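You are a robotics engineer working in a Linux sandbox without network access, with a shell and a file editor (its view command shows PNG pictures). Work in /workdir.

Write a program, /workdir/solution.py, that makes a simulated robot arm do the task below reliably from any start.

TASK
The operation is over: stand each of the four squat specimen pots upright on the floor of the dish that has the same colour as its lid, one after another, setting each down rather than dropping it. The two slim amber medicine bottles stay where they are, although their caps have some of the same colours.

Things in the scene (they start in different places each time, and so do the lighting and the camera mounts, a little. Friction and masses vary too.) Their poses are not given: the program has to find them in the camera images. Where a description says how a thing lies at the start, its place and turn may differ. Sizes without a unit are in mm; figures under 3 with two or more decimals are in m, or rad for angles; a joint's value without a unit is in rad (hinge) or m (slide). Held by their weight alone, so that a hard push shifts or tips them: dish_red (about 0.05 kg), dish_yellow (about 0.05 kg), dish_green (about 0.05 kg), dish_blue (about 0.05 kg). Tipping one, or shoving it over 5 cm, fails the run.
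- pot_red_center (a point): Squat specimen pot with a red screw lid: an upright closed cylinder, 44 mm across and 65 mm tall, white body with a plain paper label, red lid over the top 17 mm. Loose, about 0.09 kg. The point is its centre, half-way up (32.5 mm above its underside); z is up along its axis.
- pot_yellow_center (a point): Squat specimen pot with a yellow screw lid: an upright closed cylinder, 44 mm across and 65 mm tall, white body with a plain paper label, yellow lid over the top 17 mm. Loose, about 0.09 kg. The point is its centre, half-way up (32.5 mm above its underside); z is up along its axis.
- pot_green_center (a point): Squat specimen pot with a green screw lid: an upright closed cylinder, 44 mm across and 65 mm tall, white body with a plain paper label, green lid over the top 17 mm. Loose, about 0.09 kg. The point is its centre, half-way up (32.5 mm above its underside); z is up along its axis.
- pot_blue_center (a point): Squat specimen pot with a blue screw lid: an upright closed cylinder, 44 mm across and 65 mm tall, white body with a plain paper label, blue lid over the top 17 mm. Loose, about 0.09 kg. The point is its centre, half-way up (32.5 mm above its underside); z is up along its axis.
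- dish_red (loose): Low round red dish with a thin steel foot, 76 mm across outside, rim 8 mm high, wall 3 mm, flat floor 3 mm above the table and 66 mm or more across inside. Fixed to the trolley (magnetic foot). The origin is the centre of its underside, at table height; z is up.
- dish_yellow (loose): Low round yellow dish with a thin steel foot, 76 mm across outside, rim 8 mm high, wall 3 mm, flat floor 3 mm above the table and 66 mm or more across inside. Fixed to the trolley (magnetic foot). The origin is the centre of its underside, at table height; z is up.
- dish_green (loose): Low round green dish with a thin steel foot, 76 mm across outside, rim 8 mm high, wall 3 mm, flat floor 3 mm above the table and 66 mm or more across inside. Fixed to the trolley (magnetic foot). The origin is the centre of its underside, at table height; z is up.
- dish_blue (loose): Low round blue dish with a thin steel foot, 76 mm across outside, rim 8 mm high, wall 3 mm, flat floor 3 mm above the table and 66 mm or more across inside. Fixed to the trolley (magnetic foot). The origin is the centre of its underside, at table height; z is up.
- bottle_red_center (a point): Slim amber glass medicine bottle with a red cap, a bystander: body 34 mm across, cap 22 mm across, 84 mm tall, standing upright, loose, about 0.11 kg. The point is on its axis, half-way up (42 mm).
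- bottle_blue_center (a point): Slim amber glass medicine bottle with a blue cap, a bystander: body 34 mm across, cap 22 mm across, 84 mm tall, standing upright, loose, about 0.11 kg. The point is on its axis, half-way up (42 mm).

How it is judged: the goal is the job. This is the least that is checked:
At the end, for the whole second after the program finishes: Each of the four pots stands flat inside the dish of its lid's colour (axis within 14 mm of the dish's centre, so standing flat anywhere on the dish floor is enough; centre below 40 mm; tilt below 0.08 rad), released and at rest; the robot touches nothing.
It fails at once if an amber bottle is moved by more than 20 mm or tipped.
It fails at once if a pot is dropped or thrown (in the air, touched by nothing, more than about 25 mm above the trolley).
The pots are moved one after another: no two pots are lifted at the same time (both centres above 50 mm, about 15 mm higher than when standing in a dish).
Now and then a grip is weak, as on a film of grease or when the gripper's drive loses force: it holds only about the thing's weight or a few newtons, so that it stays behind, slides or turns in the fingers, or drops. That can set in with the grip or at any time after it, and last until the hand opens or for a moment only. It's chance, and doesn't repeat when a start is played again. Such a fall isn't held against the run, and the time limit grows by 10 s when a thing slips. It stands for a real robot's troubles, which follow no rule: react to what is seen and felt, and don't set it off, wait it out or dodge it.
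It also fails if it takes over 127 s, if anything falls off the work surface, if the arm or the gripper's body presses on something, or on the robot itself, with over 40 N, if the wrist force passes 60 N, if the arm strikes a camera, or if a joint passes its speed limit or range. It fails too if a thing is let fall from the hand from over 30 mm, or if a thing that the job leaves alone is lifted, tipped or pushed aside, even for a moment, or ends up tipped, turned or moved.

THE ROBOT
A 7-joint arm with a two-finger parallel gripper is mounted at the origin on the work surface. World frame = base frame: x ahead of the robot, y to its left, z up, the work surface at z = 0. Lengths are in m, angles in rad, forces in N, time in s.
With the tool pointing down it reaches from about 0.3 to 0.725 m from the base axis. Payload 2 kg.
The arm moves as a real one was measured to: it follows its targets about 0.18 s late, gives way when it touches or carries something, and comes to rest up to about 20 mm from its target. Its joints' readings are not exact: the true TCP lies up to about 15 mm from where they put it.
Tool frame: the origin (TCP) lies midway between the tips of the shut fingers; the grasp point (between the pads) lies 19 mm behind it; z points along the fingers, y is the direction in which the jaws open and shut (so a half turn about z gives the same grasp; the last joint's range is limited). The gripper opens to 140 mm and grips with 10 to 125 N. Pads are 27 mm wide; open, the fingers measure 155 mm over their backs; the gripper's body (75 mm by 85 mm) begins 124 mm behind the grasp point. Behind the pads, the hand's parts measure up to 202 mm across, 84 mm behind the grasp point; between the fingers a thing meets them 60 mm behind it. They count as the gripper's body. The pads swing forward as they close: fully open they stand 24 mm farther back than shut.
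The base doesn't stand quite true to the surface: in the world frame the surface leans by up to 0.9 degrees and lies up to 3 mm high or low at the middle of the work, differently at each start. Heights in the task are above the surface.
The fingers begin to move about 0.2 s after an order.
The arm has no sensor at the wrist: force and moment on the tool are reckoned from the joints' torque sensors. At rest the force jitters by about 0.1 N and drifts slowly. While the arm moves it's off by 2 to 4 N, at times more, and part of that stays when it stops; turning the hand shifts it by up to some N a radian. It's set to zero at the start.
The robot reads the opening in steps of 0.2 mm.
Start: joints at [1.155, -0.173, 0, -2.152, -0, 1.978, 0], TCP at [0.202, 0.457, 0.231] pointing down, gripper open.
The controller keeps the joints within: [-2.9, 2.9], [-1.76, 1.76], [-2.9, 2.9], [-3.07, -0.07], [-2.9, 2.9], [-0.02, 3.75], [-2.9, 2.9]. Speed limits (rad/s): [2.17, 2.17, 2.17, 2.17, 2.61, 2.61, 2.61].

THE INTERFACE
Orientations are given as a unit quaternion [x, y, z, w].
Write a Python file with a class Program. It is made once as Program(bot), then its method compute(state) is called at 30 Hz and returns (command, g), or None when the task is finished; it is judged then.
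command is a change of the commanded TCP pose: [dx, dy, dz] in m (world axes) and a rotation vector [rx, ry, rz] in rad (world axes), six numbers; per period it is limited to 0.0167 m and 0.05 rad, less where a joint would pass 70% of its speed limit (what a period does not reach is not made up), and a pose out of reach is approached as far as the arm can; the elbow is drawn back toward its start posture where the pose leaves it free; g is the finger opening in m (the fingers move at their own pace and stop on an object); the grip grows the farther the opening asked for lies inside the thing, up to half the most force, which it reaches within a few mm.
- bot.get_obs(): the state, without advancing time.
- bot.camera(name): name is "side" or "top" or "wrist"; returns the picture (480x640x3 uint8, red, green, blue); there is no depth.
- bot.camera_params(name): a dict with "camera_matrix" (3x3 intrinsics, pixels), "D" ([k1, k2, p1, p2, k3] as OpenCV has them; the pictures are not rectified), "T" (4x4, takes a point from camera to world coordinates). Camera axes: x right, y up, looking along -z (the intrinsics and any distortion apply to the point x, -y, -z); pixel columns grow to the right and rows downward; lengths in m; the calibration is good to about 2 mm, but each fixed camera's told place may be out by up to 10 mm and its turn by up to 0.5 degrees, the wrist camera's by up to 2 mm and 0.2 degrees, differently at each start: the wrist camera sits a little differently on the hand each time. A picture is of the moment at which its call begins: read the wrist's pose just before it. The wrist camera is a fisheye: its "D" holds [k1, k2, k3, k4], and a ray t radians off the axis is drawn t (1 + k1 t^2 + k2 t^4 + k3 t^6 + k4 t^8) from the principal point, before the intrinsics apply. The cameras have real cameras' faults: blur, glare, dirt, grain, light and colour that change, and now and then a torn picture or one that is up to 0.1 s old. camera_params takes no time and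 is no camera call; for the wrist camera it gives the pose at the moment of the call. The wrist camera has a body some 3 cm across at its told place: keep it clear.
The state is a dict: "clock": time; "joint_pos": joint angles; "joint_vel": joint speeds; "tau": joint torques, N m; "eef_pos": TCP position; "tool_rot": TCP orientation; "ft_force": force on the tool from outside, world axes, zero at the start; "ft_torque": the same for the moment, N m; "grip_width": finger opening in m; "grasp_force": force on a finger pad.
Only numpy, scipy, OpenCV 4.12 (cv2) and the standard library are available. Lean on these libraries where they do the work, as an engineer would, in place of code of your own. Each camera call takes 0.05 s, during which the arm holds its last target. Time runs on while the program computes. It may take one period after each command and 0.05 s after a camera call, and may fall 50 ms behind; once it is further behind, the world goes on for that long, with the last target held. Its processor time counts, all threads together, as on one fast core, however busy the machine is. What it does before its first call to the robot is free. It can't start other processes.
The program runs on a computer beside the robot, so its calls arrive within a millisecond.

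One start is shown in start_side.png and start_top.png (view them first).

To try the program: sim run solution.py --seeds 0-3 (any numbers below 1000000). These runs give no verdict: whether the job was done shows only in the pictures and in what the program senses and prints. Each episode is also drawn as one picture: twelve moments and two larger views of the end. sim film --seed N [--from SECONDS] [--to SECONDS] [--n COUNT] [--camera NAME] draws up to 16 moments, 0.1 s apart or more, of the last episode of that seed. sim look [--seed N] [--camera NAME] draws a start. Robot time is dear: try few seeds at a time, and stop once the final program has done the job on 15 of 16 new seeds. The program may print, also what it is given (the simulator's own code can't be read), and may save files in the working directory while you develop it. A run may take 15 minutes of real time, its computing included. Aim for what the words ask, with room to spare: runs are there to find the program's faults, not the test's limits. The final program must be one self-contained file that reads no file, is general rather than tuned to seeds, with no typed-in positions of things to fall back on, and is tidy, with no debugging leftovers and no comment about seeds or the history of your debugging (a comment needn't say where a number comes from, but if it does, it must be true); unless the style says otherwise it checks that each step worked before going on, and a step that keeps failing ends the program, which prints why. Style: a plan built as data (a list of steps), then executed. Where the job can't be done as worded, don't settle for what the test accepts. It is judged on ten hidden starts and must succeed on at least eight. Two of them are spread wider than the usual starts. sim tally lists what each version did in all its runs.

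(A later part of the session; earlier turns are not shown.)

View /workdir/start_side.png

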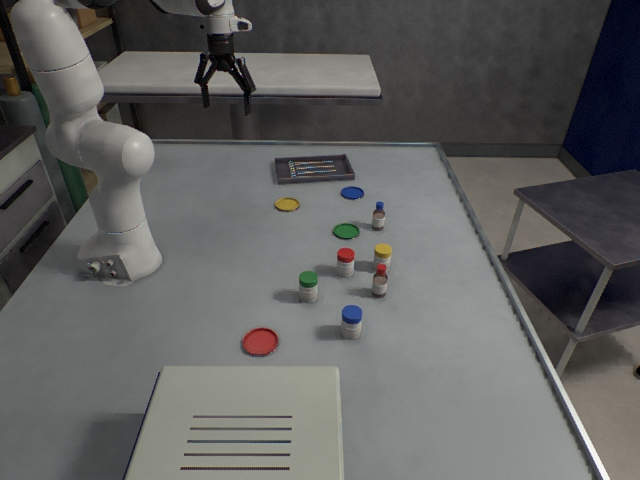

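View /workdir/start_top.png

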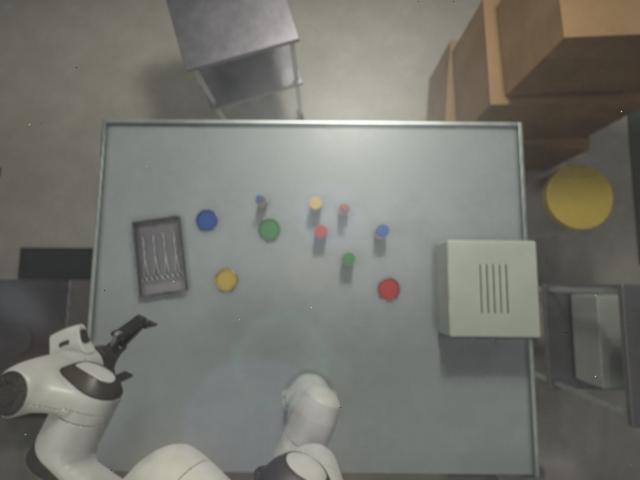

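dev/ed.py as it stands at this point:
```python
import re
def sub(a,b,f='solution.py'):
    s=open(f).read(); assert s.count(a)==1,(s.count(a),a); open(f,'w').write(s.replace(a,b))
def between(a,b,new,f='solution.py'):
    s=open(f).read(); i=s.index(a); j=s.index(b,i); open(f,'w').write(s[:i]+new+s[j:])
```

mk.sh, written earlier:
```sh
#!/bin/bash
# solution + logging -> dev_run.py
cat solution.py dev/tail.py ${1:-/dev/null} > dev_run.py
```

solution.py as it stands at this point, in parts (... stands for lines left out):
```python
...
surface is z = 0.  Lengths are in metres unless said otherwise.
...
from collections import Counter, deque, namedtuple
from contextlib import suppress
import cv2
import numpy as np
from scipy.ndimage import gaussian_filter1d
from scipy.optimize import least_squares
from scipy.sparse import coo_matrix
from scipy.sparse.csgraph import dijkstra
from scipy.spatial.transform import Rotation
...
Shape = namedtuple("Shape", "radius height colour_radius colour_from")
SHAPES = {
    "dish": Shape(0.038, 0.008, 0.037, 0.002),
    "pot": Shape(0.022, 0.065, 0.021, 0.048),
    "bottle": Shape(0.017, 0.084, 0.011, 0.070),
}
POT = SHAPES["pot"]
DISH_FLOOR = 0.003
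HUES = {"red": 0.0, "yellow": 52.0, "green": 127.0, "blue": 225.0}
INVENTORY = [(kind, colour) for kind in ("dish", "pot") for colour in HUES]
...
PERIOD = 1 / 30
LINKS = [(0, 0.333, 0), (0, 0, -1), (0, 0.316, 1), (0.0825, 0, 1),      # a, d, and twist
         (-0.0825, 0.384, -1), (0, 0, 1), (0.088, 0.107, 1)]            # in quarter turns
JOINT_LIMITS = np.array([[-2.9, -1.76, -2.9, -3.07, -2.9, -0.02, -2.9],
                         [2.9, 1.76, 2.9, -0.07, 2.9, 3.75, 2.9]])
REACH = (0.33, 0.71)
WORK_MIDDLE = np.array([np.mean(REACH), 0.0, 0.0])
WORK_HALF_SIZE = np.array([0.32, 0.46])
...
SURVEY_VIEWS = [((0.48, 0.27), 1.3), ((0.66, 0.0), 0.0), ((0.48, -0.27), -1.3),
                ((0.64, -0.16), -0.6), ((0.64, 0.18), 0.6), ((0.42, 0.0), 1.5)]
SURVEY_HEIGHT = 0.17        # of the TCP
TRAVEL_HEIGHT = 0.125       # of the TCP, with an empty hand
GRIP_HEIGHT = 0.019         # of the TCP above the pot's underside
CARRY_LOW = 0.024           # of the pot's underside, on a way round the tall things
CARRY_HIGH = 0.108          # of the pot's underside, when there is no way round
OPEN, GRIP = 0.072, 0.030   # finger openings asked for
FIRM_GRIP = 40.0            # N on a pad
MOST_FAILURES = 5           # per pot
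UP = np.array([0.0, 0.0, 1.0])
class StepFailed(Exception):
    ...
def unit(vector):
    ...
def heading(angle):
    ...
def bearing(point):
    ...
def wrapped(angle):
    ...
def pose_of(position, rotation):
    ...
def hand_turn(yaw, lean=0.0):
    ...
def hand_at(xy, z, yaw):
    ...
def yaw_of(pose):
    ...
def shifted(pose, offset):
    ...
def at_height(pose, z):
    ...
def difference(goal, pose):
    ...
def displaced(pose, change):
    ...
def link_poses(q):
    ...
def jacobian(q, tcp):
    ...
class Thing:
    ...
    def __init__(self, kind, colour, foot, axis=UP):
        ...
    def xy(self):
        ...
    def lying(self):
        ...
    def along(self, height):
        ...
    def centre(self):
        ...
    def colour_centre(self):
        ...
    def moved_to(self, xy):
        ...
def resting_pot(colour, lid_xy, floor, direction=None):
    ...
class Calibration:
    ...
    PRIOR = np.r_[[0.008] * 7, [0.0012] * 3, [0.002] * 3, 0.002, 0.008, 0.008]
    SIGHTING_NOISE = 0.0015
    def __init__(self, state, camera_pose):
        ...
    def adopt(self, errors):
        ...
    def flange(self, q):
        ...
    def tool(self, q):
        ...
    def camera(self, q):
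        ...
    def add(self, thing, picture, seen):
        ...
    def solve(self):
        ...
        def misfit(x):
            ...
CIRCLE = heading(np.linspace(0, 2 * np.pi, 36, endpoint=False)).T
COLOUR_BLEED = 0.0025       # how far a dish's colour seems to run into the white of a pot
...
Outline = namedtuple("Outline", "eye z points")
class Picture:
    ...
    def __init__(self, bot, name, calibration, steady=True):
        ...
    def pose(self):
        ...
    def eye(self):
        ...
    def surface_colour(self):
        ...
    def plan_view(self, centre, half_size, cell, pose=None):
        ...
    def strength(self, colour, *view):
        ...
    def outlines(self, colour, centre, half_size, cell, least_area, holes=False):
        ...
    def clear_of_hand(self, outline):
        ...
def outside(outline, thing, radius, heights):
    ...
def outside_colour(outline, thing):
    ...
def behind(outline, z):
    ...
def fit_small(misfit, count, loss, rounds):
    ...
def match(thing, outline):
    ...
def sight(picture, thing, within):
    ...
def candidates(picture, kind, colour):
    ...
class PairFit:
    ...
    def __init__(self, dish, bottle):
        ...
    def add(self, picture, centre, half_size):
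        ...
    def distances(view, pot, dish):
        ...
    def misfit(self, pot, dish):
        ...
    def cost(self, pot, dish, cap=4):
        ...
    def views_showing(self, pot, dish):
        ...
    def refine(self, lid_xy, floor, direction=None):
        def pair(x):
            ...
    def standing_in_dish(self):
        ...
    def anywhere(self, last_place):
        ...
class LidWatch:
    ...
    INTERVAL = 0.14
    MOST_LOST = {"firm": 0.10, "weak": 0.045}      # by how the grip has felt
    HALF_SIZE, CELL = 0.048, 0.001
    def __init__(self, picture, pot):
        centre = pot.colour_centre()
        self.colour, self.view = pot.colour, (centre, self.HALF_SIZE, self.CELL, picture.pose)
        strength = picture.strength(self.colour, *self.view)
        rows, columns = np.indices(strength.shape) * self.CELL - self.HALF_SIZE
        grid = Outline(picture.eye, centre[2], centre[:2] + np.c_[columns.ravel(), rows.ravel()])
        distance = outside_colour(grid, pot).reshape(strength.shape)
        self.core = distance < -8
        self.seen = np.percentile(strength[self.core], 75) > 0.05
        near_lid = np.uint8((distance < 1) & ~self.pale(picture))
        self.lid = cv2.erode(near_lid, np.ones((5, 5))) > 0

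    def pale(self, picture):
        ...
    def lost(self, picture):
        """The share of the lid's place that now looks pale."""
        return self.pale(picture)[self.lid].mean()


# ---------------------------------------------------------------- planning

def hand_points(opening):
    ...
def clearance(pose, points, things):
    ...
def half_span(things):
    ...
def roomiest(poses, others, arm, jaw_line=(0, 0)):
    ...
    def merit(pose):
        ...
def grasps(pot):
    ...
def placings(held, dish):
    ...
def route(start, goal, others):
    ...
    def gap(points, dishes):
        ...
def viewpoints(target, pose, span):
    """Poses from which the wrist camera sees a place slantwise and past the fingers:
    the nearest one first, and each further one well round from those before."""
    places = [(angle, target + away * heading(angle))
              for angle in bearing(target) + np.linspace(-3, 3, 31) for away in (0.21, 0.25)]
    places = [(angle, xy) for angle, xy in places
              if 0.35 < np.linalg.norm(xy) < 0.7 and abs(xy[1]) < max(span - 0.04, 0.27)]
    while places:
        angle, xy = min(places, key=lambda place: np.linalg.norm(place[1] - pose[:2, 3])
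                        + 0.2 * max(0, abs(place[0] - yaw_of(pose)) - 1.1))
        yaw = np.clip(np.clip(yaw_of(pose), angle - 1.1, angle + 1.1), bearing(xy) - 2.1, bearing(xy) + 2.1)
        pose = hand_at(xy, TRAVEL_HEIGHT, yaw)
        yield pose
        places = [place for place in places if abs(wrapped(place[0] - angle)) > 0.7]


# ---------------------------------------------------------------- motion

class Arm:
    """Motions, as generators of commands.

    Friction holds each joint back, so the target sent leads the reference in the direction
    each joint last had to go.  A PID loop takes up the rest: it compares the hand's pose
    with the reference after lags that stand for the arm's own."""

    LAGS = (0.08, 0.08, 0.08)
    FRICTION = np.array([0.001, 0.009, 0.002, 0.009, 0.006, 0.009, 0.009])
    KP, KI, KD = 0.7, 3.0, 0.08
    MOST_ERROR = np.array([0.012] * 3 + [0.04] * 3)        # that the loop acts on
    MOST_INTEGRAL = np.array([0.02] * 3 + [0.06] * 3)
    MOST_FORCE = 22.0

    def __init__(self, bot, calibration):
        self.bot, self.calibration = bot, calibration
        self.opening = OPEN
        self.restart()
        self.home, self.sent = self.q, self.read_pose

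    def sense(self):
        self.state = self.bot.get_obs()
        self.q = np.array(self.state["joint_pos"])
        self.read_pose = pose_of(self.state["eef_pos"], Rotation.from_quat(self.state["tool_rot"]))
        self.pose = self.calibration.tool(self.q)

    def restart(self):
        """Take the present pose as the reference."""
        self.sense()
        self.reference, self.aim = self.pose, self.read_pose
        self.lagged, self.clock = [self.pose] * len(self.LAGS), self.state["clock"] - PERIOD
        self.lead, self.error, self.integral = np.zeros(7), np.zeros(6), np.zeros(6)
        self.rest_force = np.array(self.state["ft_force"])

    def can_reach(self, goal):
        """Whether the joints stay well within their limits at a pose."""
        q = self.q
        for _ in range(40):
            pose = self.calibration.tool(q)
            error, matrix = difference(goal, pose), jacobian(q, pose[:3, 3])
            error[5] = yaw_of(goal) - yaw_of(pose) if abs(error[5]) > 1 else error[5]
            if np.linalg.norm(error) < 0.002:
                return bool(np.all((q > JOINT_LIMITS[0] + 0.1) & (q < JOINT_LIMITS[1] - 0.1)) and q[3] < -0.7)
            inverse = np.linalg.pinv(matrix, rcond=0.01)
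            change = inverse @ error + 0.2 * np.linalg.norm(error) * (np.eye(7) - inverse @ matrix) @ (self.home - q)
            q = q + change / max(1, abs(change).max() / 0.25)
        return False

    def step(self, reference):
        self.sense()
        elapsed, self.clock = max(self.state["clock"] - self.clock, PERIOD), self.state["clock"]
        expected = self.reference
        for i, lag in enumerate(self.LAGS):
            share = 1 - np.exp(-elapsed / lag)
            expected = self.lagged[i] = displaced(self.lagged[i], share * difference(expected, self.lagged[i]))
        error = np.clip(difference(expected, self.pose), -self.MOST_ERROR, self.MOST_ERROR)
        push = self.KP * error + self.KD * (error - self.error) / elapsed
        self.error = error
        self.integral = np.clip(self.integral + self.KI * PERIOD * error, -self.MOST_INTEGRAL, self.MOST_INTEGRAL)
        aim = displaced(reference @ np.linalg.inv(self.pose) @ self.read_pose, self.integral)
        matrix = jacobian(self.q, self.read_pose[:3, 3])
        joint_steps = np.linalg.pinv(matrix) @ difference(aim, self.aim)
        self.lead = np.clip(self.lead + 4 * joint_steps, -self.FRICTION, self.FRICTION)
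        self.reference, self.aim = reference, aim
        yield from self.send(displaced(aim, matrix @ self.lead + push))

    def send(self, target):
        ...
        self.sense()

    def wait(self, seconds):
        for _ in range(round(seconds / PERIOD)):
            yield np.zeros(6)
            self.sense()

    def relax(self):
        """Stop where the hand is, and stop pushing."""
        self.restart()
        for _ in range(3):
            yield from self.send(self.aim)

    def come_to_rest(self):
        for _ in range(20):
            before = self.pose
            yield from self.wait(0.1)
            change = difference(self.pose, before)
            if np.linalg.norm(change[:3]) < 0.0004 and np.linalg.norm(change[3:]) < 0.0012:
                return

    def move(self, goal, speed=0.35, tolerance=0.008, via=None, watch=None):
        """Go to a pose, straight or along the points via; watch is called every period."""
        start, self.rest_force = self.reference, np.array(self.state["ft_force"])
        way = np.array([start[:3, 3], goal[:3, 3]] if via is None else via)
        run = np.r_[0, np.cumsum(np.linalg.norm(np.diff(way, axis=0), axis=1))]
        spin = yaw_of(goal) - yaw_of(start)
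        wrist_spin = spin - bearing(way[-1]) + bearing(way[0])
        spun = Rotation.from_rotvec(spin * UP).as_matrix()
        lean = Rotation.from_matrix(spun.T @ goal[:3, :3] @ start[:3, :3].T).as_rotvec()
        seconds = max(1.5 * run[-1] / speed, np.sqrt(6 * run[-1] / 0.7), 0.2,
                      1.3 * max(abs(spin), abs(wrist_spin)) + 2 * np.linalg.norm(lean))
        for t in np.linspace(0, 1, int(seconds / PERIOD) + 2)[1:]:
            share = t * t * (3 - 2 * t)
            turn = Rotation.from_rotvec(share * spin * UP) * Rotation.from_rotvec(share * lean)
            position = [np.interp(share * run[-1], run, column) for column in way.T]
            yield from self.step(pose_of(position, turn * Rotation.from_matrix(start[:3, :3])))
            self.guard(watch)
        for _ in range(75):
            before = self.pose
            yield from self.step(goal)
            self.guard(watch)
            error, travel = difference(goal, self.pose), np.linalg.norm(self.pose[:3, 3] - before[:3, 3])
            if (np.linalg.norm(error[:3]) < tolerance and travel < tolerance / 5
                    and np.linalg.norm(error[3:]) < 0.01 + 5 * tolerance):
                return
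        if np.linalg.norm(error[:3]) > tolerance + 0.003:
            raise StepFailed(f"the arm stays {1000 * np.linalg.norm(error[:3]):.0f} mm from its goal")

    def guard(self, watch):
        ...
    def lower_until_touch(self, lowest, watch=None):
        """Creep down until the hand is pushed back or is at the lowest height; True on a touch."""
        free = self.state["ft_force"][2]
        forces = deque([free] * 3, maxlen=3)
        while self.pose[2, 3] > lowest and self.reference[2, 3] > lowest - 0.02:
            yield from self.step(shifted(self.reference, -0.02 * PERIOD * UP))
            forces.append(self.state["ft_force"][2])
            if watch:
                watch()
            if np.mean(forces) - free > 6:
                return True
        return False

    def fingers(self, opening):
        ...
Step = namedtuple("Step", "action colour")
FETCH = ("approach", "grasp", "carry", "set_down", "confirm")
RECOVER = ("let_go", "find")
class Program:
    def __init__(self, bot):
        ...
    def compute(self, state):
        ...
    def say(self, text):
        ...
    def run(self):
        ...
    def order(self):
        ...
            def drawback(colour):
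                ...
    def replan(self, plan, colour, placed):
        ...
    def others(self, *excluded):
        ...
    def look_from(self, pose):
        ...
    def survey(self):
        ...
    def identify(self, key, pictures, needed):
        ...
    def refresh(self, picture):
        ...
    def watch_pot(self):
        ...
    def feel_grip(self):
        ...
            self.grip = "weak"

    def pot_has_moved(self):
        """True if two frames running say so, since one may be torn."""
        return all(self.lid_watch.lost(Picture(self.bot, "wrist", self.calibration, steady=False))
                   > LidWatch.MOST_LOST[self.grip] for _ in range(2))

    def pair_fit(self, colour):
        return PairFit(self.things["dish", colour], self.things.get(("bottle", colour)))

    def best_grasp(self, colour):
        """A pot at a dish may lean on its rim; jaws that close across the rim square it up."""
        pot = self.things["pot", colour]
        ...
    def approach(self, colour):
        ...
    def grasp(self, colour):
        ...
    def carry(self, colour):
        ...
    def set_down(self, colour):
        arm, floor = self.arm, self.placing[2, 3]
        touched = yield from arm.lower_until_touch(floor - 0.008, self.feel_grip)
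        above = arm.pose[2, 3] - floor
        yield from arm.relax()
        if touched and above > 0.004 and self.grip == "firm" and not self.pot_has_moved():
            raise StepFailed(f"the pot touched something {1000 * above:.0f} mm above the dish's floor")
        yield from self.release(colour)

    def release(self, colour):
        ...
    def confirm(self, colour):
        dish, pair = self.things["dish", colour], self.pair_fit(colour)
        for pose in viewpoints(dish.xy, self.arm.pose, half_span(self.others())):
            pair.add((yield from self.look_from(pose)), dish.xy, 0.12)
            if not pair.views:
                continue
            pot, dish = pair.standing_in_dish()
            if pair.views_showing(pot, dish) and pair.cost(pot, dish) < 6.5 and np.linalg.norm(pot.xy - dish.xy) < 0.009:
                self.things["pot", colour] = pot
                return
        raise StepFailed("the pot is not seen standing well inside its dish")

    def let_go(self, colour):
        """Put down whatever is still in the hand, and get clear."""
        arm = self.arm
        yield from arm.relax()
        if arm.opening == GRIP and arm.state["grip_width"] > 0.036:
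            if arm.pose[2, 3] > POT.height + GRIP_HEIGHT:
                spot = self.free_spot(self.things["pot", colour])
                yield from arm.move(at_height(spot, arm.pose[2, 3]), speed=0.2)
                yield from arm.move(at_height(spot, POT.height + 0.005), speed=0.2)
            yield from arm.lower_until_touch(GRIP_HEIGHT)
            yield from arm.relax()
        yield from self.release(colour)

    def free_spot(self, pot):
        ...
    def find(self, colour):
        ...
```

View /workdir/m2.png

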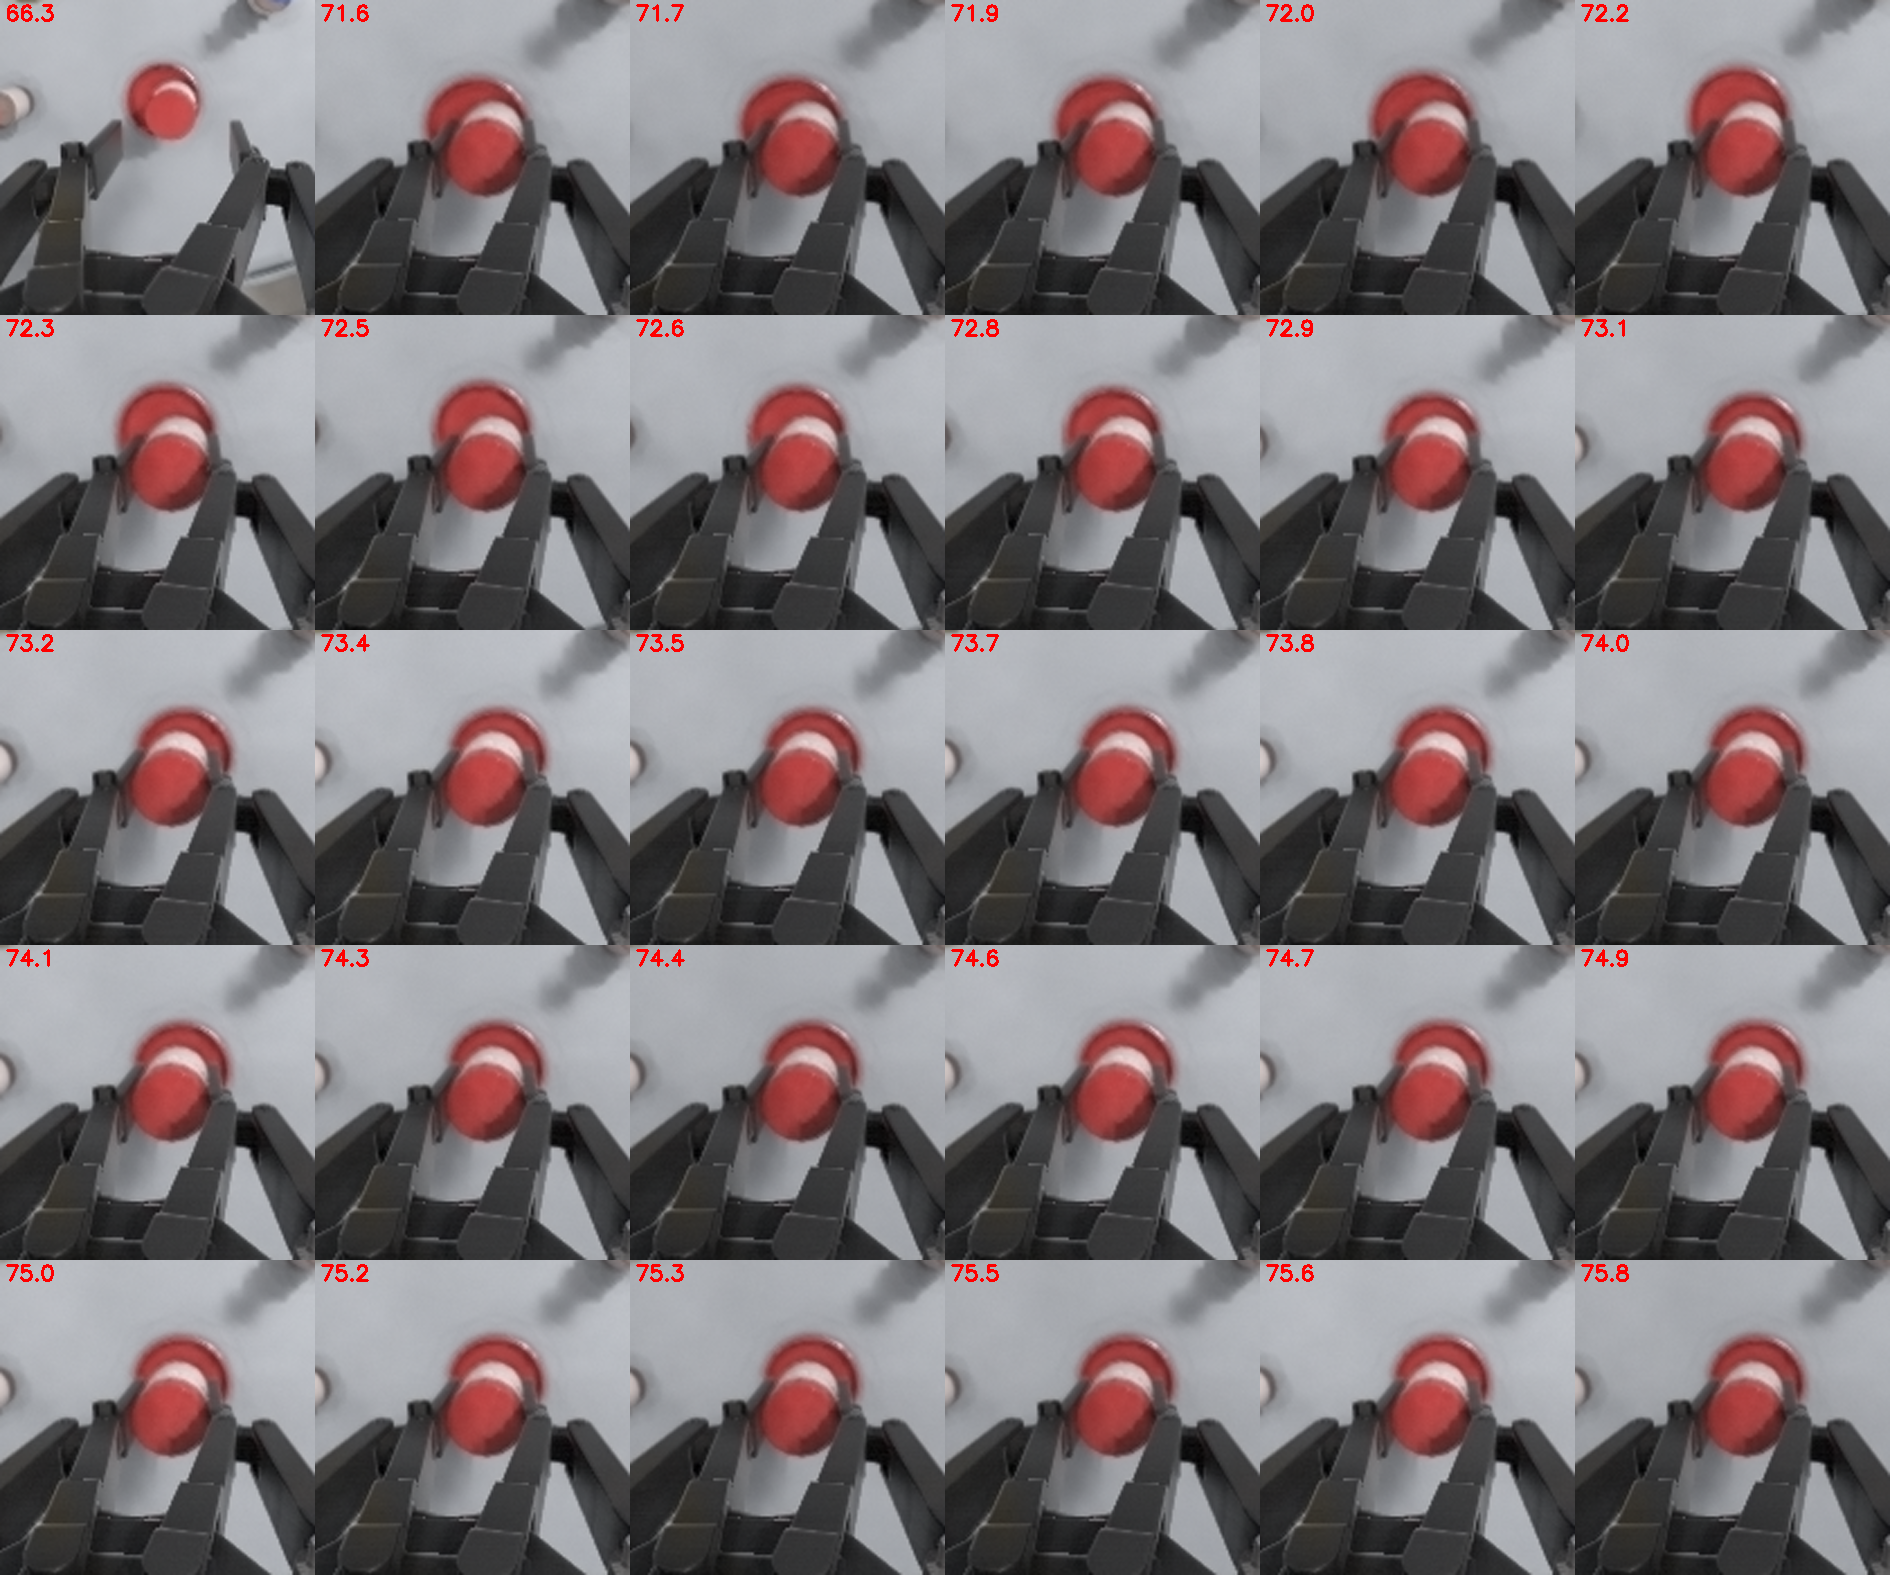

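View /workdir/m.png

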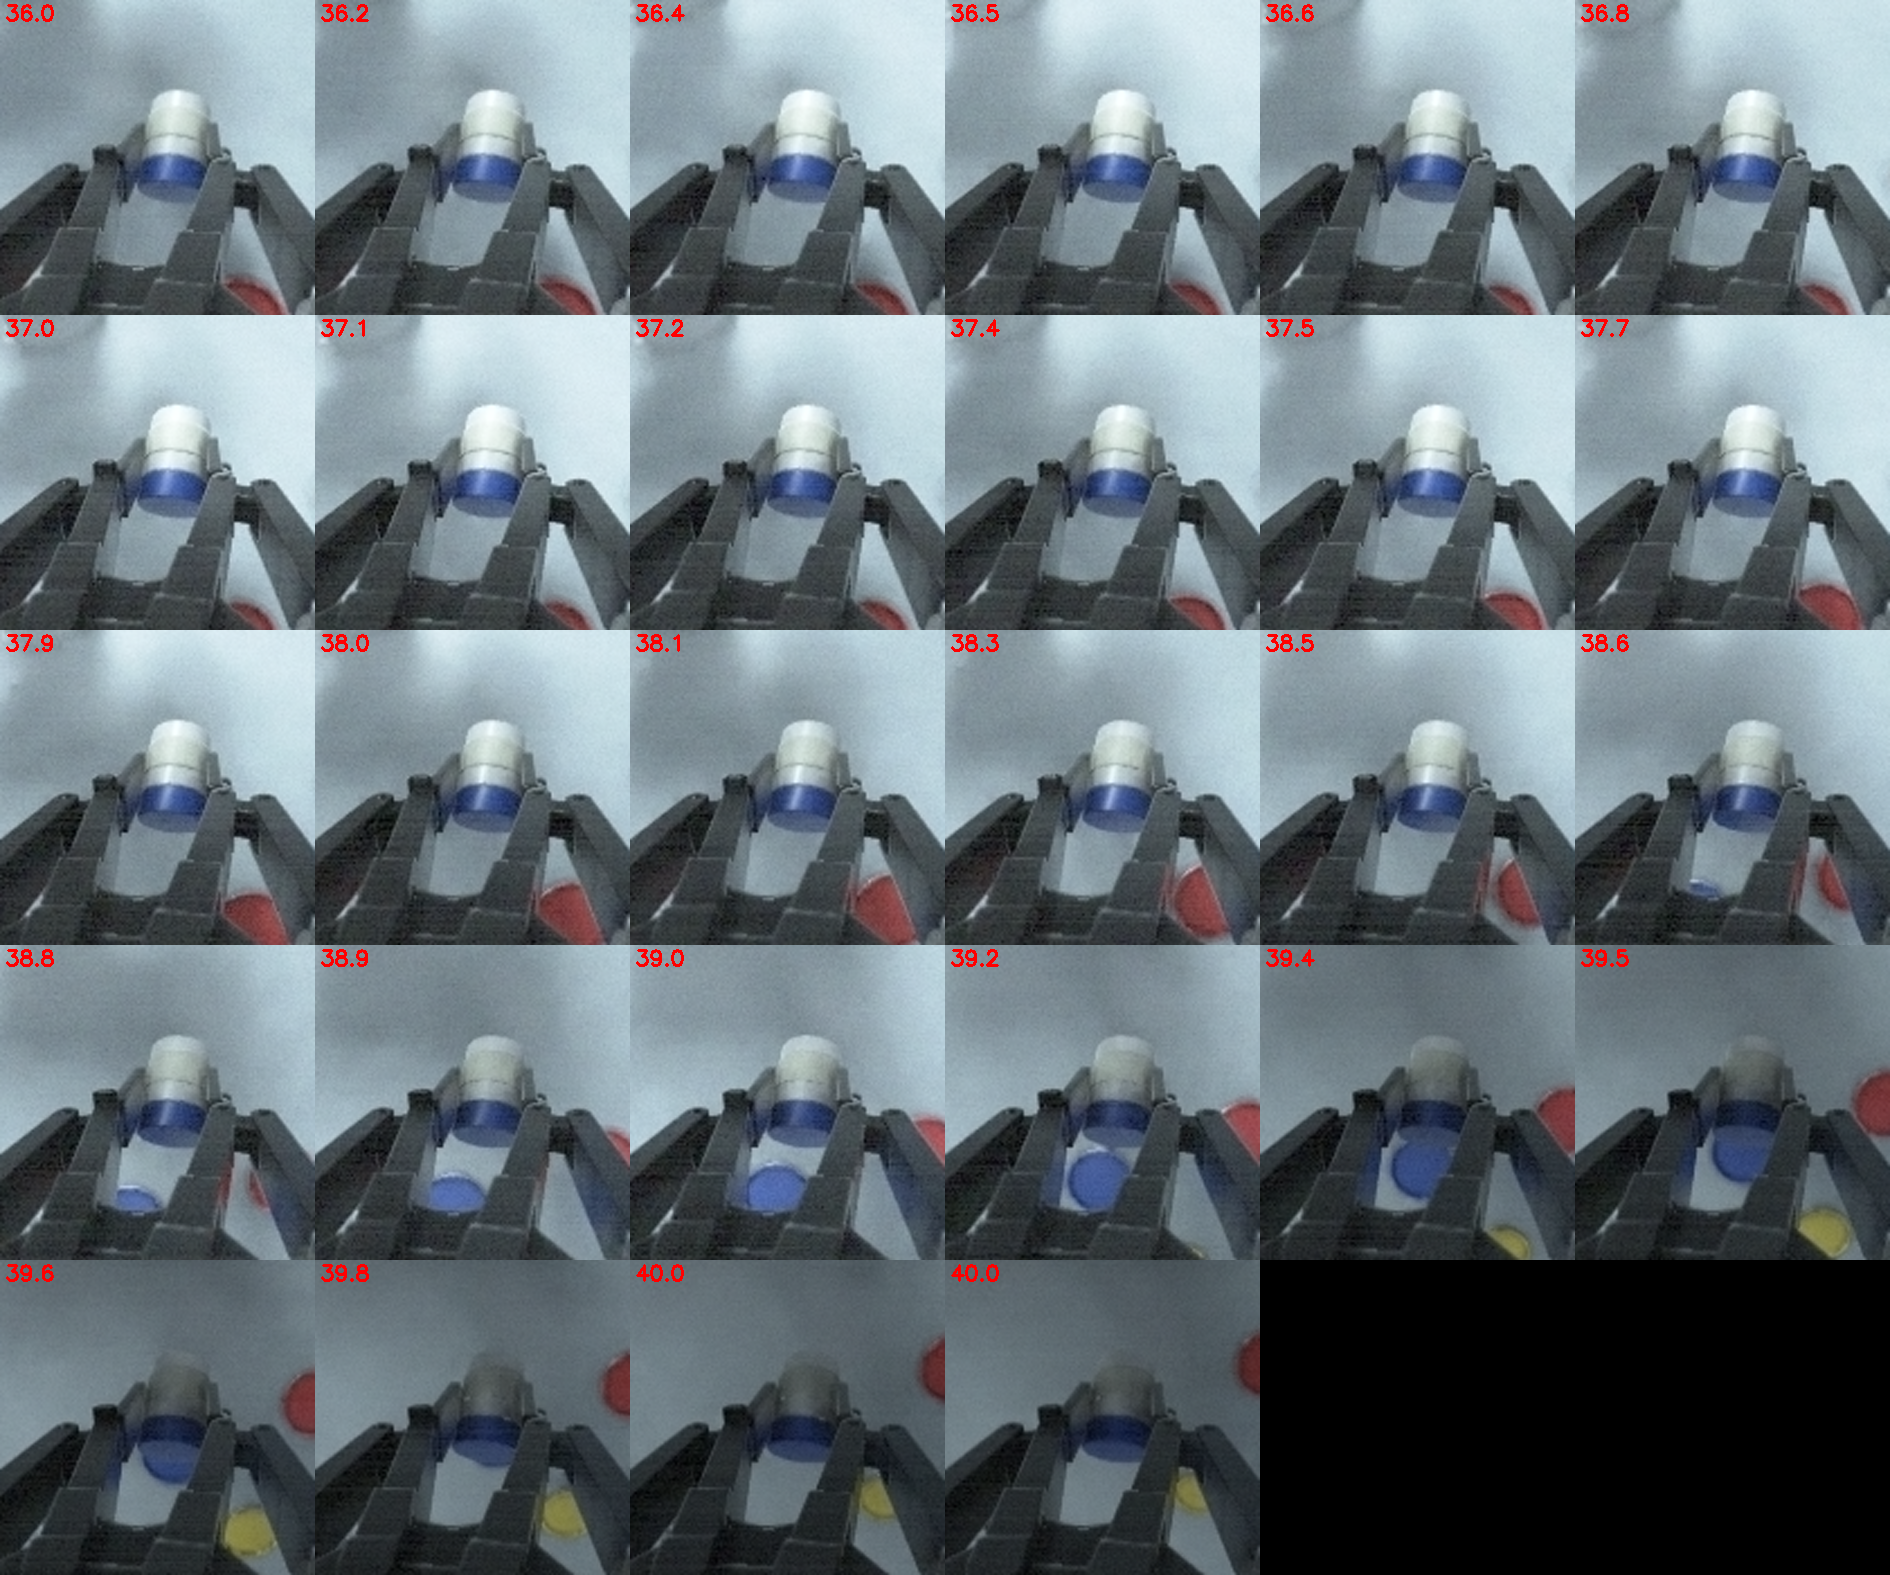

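```bash
cd /workdir; cat > dev/e5.py <<'E'
from ed import *
sub('''    MOST_INTEGRAL = np.array([0.02] * 3 + [0.06] * 3)
''','')
between('''        self.opening = OPEN
        self.restart()''','    def sense(','''        self.opening = OPEN
        self.lead, self.integral = np.zeros(7), np.zeros(6)
        self.restart()
        self.note_rest()
        self.home, self.sent = self.q, self.read_pose

''')
between('        self.reference, self.aim = self.pose, self.read_pose','    def can_reach','''        self.reference, self.aim = self.pose, displaced(self.read_pose, self.integral)
        self.lagged, self.clock = [self.pose] * len(self.LAGS), self.state["clock"] - PERIOD
        self.error = np.zeros(6)

    def note_rest(self):
        """Remember the force and the integral term from before a motion."""
        self.rest_force, self.rest_integral = np.array(self.state["ft_force"]), self.integral

''')
sub('''np.clip(self.integral + self.KI * PERIOD * error, -self.MOST_INTEGRAL, self.MOST_INTEGRAL)''','''self.integral + self.KI * PERIOD * error''')
between('    def relax(','    def come_to_rest','''    def relax(self):
        """Stop where the hand is, and take back the downward push built up on the way."""
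        self.integral = self.integral + np.r_[np.clip(self.rest_integral[2] - self.integral[2], 0, 0.008) * UP, 0, 0, 0]
        self.lead = 0.5 * self.lead
        self.restart()
        for _ in range(3):
            yield from self.step(self.reference)

''')
sub('''        start, self.rest_force = self.reference, np.array(self.state["ft_force"])
''','''        self.note_rest()
        start = self.reference
''')
sub('''        free = self.state["ft_force"][2]
''','''        self.note_rest()
        free = self.rest_force[2]
''')
sub('''        self.colour, self.view = pot.colour''','''        self.leeway = 3 if pot.lying else 1     # a lid seen edge-on is small and glossy
        self.colour, self.view = pot.colour''')
sub('''        """The share of the lid's place that now looks pale."""
        return self.pale(picture)[self.lid].mean()
''','''        """The share of the lid's place that now looks pale."""
        return self.pale(picture)[self.lid].mean()

    def moved(self, picture, grip):
        return self.lost(picture) > self.leeway * self.MOST_LOST[grip]
''')
between('        return all(self.lid_watch.lost','    def pair_fit','''        return all(self.lid_watch.moved(Picture(self.bot, "wrist", self.calibration, steady=False), self.grip)
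                   for _ in range(2))

''')
sub('''        if touched and above > 0.004 and self.grip == "firm" and not self.pot_has_moved():''','''        too_high = above > (0.012 if self.things["pot", colour].lying else 0.004)
        if touched and too_high and self.grip == "firm" and not self.pot_has_moved():''')
between('''            if pair.views_showing(pot, dish) and pair.cost''','    def let_go','''            showing = pair.views_showing(pot, dish)
            if showing and pair.cost(pot, dish) < 6.5 and np.linalg.norm(pot.xy - dish.xy) < 0.009:
                self.things["pot", colour] = pot
                return
            if showing >= 2:
                break
        raise StepFailed("the pot is not seen standing well inside its dish")

''')
E
PYTHONPATH=dev python3 dev/e5.py; dev/mk.sh dev/x3.py; time sim run dev_run.py --seeds 5,7,8
```

```text
seed 5: ran (101.57 s, 1.27 s of it while the program computed)
  peaks (forces smoothed over 0.04 s; joint_speed as a share of its limit): {'wrist_N': 8.36, 'joint_speed': 0.69}
  printed:
    id 133_0637
    laid at [370.1 -85.8] axis [-81.9 -57.4  -0.1]
     32.9 s  grasp red failed: laid down on purpose
             []
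            any foot [400.8 -72.3  23.5] rel [-11.1 -20. ] axis [-82.3 -56.7   0. ] dishmoved [0.5 0.3] cost 1.0 views 2 2
     38.8 s  found the red pot again, lying
            red lostmax 2 fmin 63 zmax 140 touch True [ 0.4 -0.6  3.9]
            confirm off [ 2.  -1.5] dishmoved [ 0.9 -1. ] cost 1.0 views 1 1
     61.1 s  the red pot stands in its dish
            yellow lostmax 0 fmin 62 zmax 47 touch True [ 0.7 -0.1  0.2]
            confirm off [-0.7  0.2] dishmoved [ 0.6 -0. ] cost 1.9 views 1 1
     73.1 s  the yellow pot stands in its dish
            green lostmax 0 fmin 62 zmax 47 touch True [ 0.8  0.2 -0.8]
            confirm off [0.6 1.2] dishmoved [1.1 0. ] cost 2.6 views 1 1
     85.9 s  the green pot stands in its dish
            blue lostmax 0 fmin 62 zmax 47 touch True [ 0.2  1.  -0.4]
            confirm off [-0.3  2.2] dishmoved [ 0.7 -0.1] cost 1.8 views 1 1
    100.1 s  the blue pot stands in its dish
    100.1 s  done
    calib [ -0.1   3.4   1.1  -8.9  15.3  -3.6 -21.7   0.1  -1.5  -0.1  -0.5   0.4   0.7   0.6 -14.9  -1.4] 45 clear {'grasp': 21, 'carry': 20, 'set_down': 13}
seed 7: ran (100.94 s, 0.81 s of it while the program computed)
  peaks (forces smoothed over 0.04 s; joint_speed as a share of its limit): {'wrist_N': 8.43, 'joint_speed': 0.62}
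  printed:
    id 93212_0637
    laid at [ 469.9 -100.3] axis [ -6.5 -99.8  -0.1]
     25.8 s  grasp green failed: laid down on purpose
             []
            any foot [476.8 -70.5  23.5] rel [ -9.1 -17.7] axis [  -2.9 -100.     0. ] dishmoved [-0.3 -0.9] cost 3.1 views 2 2
     30.6 s  found the green pot again, lying
            green lostmax 20 fmin 62 zmax 139 touch True [2.3 1.6 2.4]
            confirm off [4.6 0.2] dishmoved [0.7 2.4] cost 3.2 views 1 1
     58.8 s  the green pot stands in its dish
            blue lostmax 2 fmin 8 zmax 47 touch True [1.  0.1 3.2]
            confirm off [ 2.3 -0.1] dishmoved [1.  0.7] cost 1.6 views 1 1
     71.6 s  the blue pot stands in its dish
            yellow lostmax 0 fmin 28 zmax 47 touch True [ 0.5  1.1 -0.2]
            confirm off [1.1 2.5] dishmoved [ 0.6 -0.7] cost 0.4 views 1 1
     84.8 s  the yellow pot stands in its dish
            red lostmax 0 fmin 62 zmax 48 touch True [-0.4  0.   0.8]
            confirm off [ 1.1 -1.2] dishmoved [-0.6 -0. ] cost 0.6 views 1 1
     99.5 s  the red pot stands in its dish
     99.5 s  done
    calib [  0.1   4.7  -1.7  -9.2  14.3  -4.9 -15.8   0.6  -0.5  -0.3   0.7  -0.5   0.5  -2.2  -9.4  16.6] 56 clear {'grasp': 38, 'carry': 36, 'set_down': 59}
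seed 8: ran (110.71 s, 1.18 s of it while the program computed)
  peaks (forces smoothed over 0.04 s; joint_speed as a share of its limit): {'wrist_N': 7.44, 'joint_speed': 0.61}
  printed:
    id 11374_0637
    laid at [601.1  48.4] axis [-81.3 -58.2  -0.8]
     31.8 s  grasp red failed: laid down on purpose
             []
            any foot [630.4  65.6  23.5] rel [-12.2 -16.6] axis [-81.6 -57.8   0. ] dishmoved [1.2 0.1] cost 2.6 views 2 2
     37.1 s  found the red pot again, lying
            red lostmax 11 fmin 63 zmax 136 touch True [ 1.5 -0.5  3. ]
            confirm off [ 4.3 -4.2] dishmoved [-3.2  2.4] cost 1.1 views 1 1
     58.7 s  the red pot stands in its dish
            green lostmax 0 fmin 62 zmax 47 touch True [ 0.7 -0.9 -0.8]
            confirm off [ 1.7 -2.1] dishmoved [-0.3  1.2] cost 1.0 views 1 1
     73.0 s  the green pot stands in its dish
            blue lostmax 2 fmin 62 zmax 48 touch True [-2.1  0.5 -1.8]
            confirm off [-3.4  0.9] dishmoved [1.4 0.9] cost 2.5 views 1 1
     88.2 s  the blue pot stands in its dish
            yellow lostmax 0 fmin 62 zmax 47 touch True [ 0.5 -0.1 -0.4]
            confirm off [3.2 0.3] dishmoved [-0.6 -0.7] cost 3.0 views 1 1
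    109.2 s  the yellow pot stands in its dish
    109.2 s  done
    calib [ -0.    4.8  -0.9  -8.7  16.5  -4.6 -23.5   0.8  -0.1  -0.7   1.1  -0.5   0.5   0.3  -0.   -3.7] 49 clear {'grasp': 34, 'carry': 28, 'set_down': 9}
seed 5 drawn, picture: /workdir/pics/film_17_5.png
seed 7 drawn, picture: /workdir/pics/film_17_7.png
seed 8 drawn, picture: /workdir/pics/film_17_8.png
3 run

real	4m54.922s
user	0m0.043s
sys	0m0.008s
```

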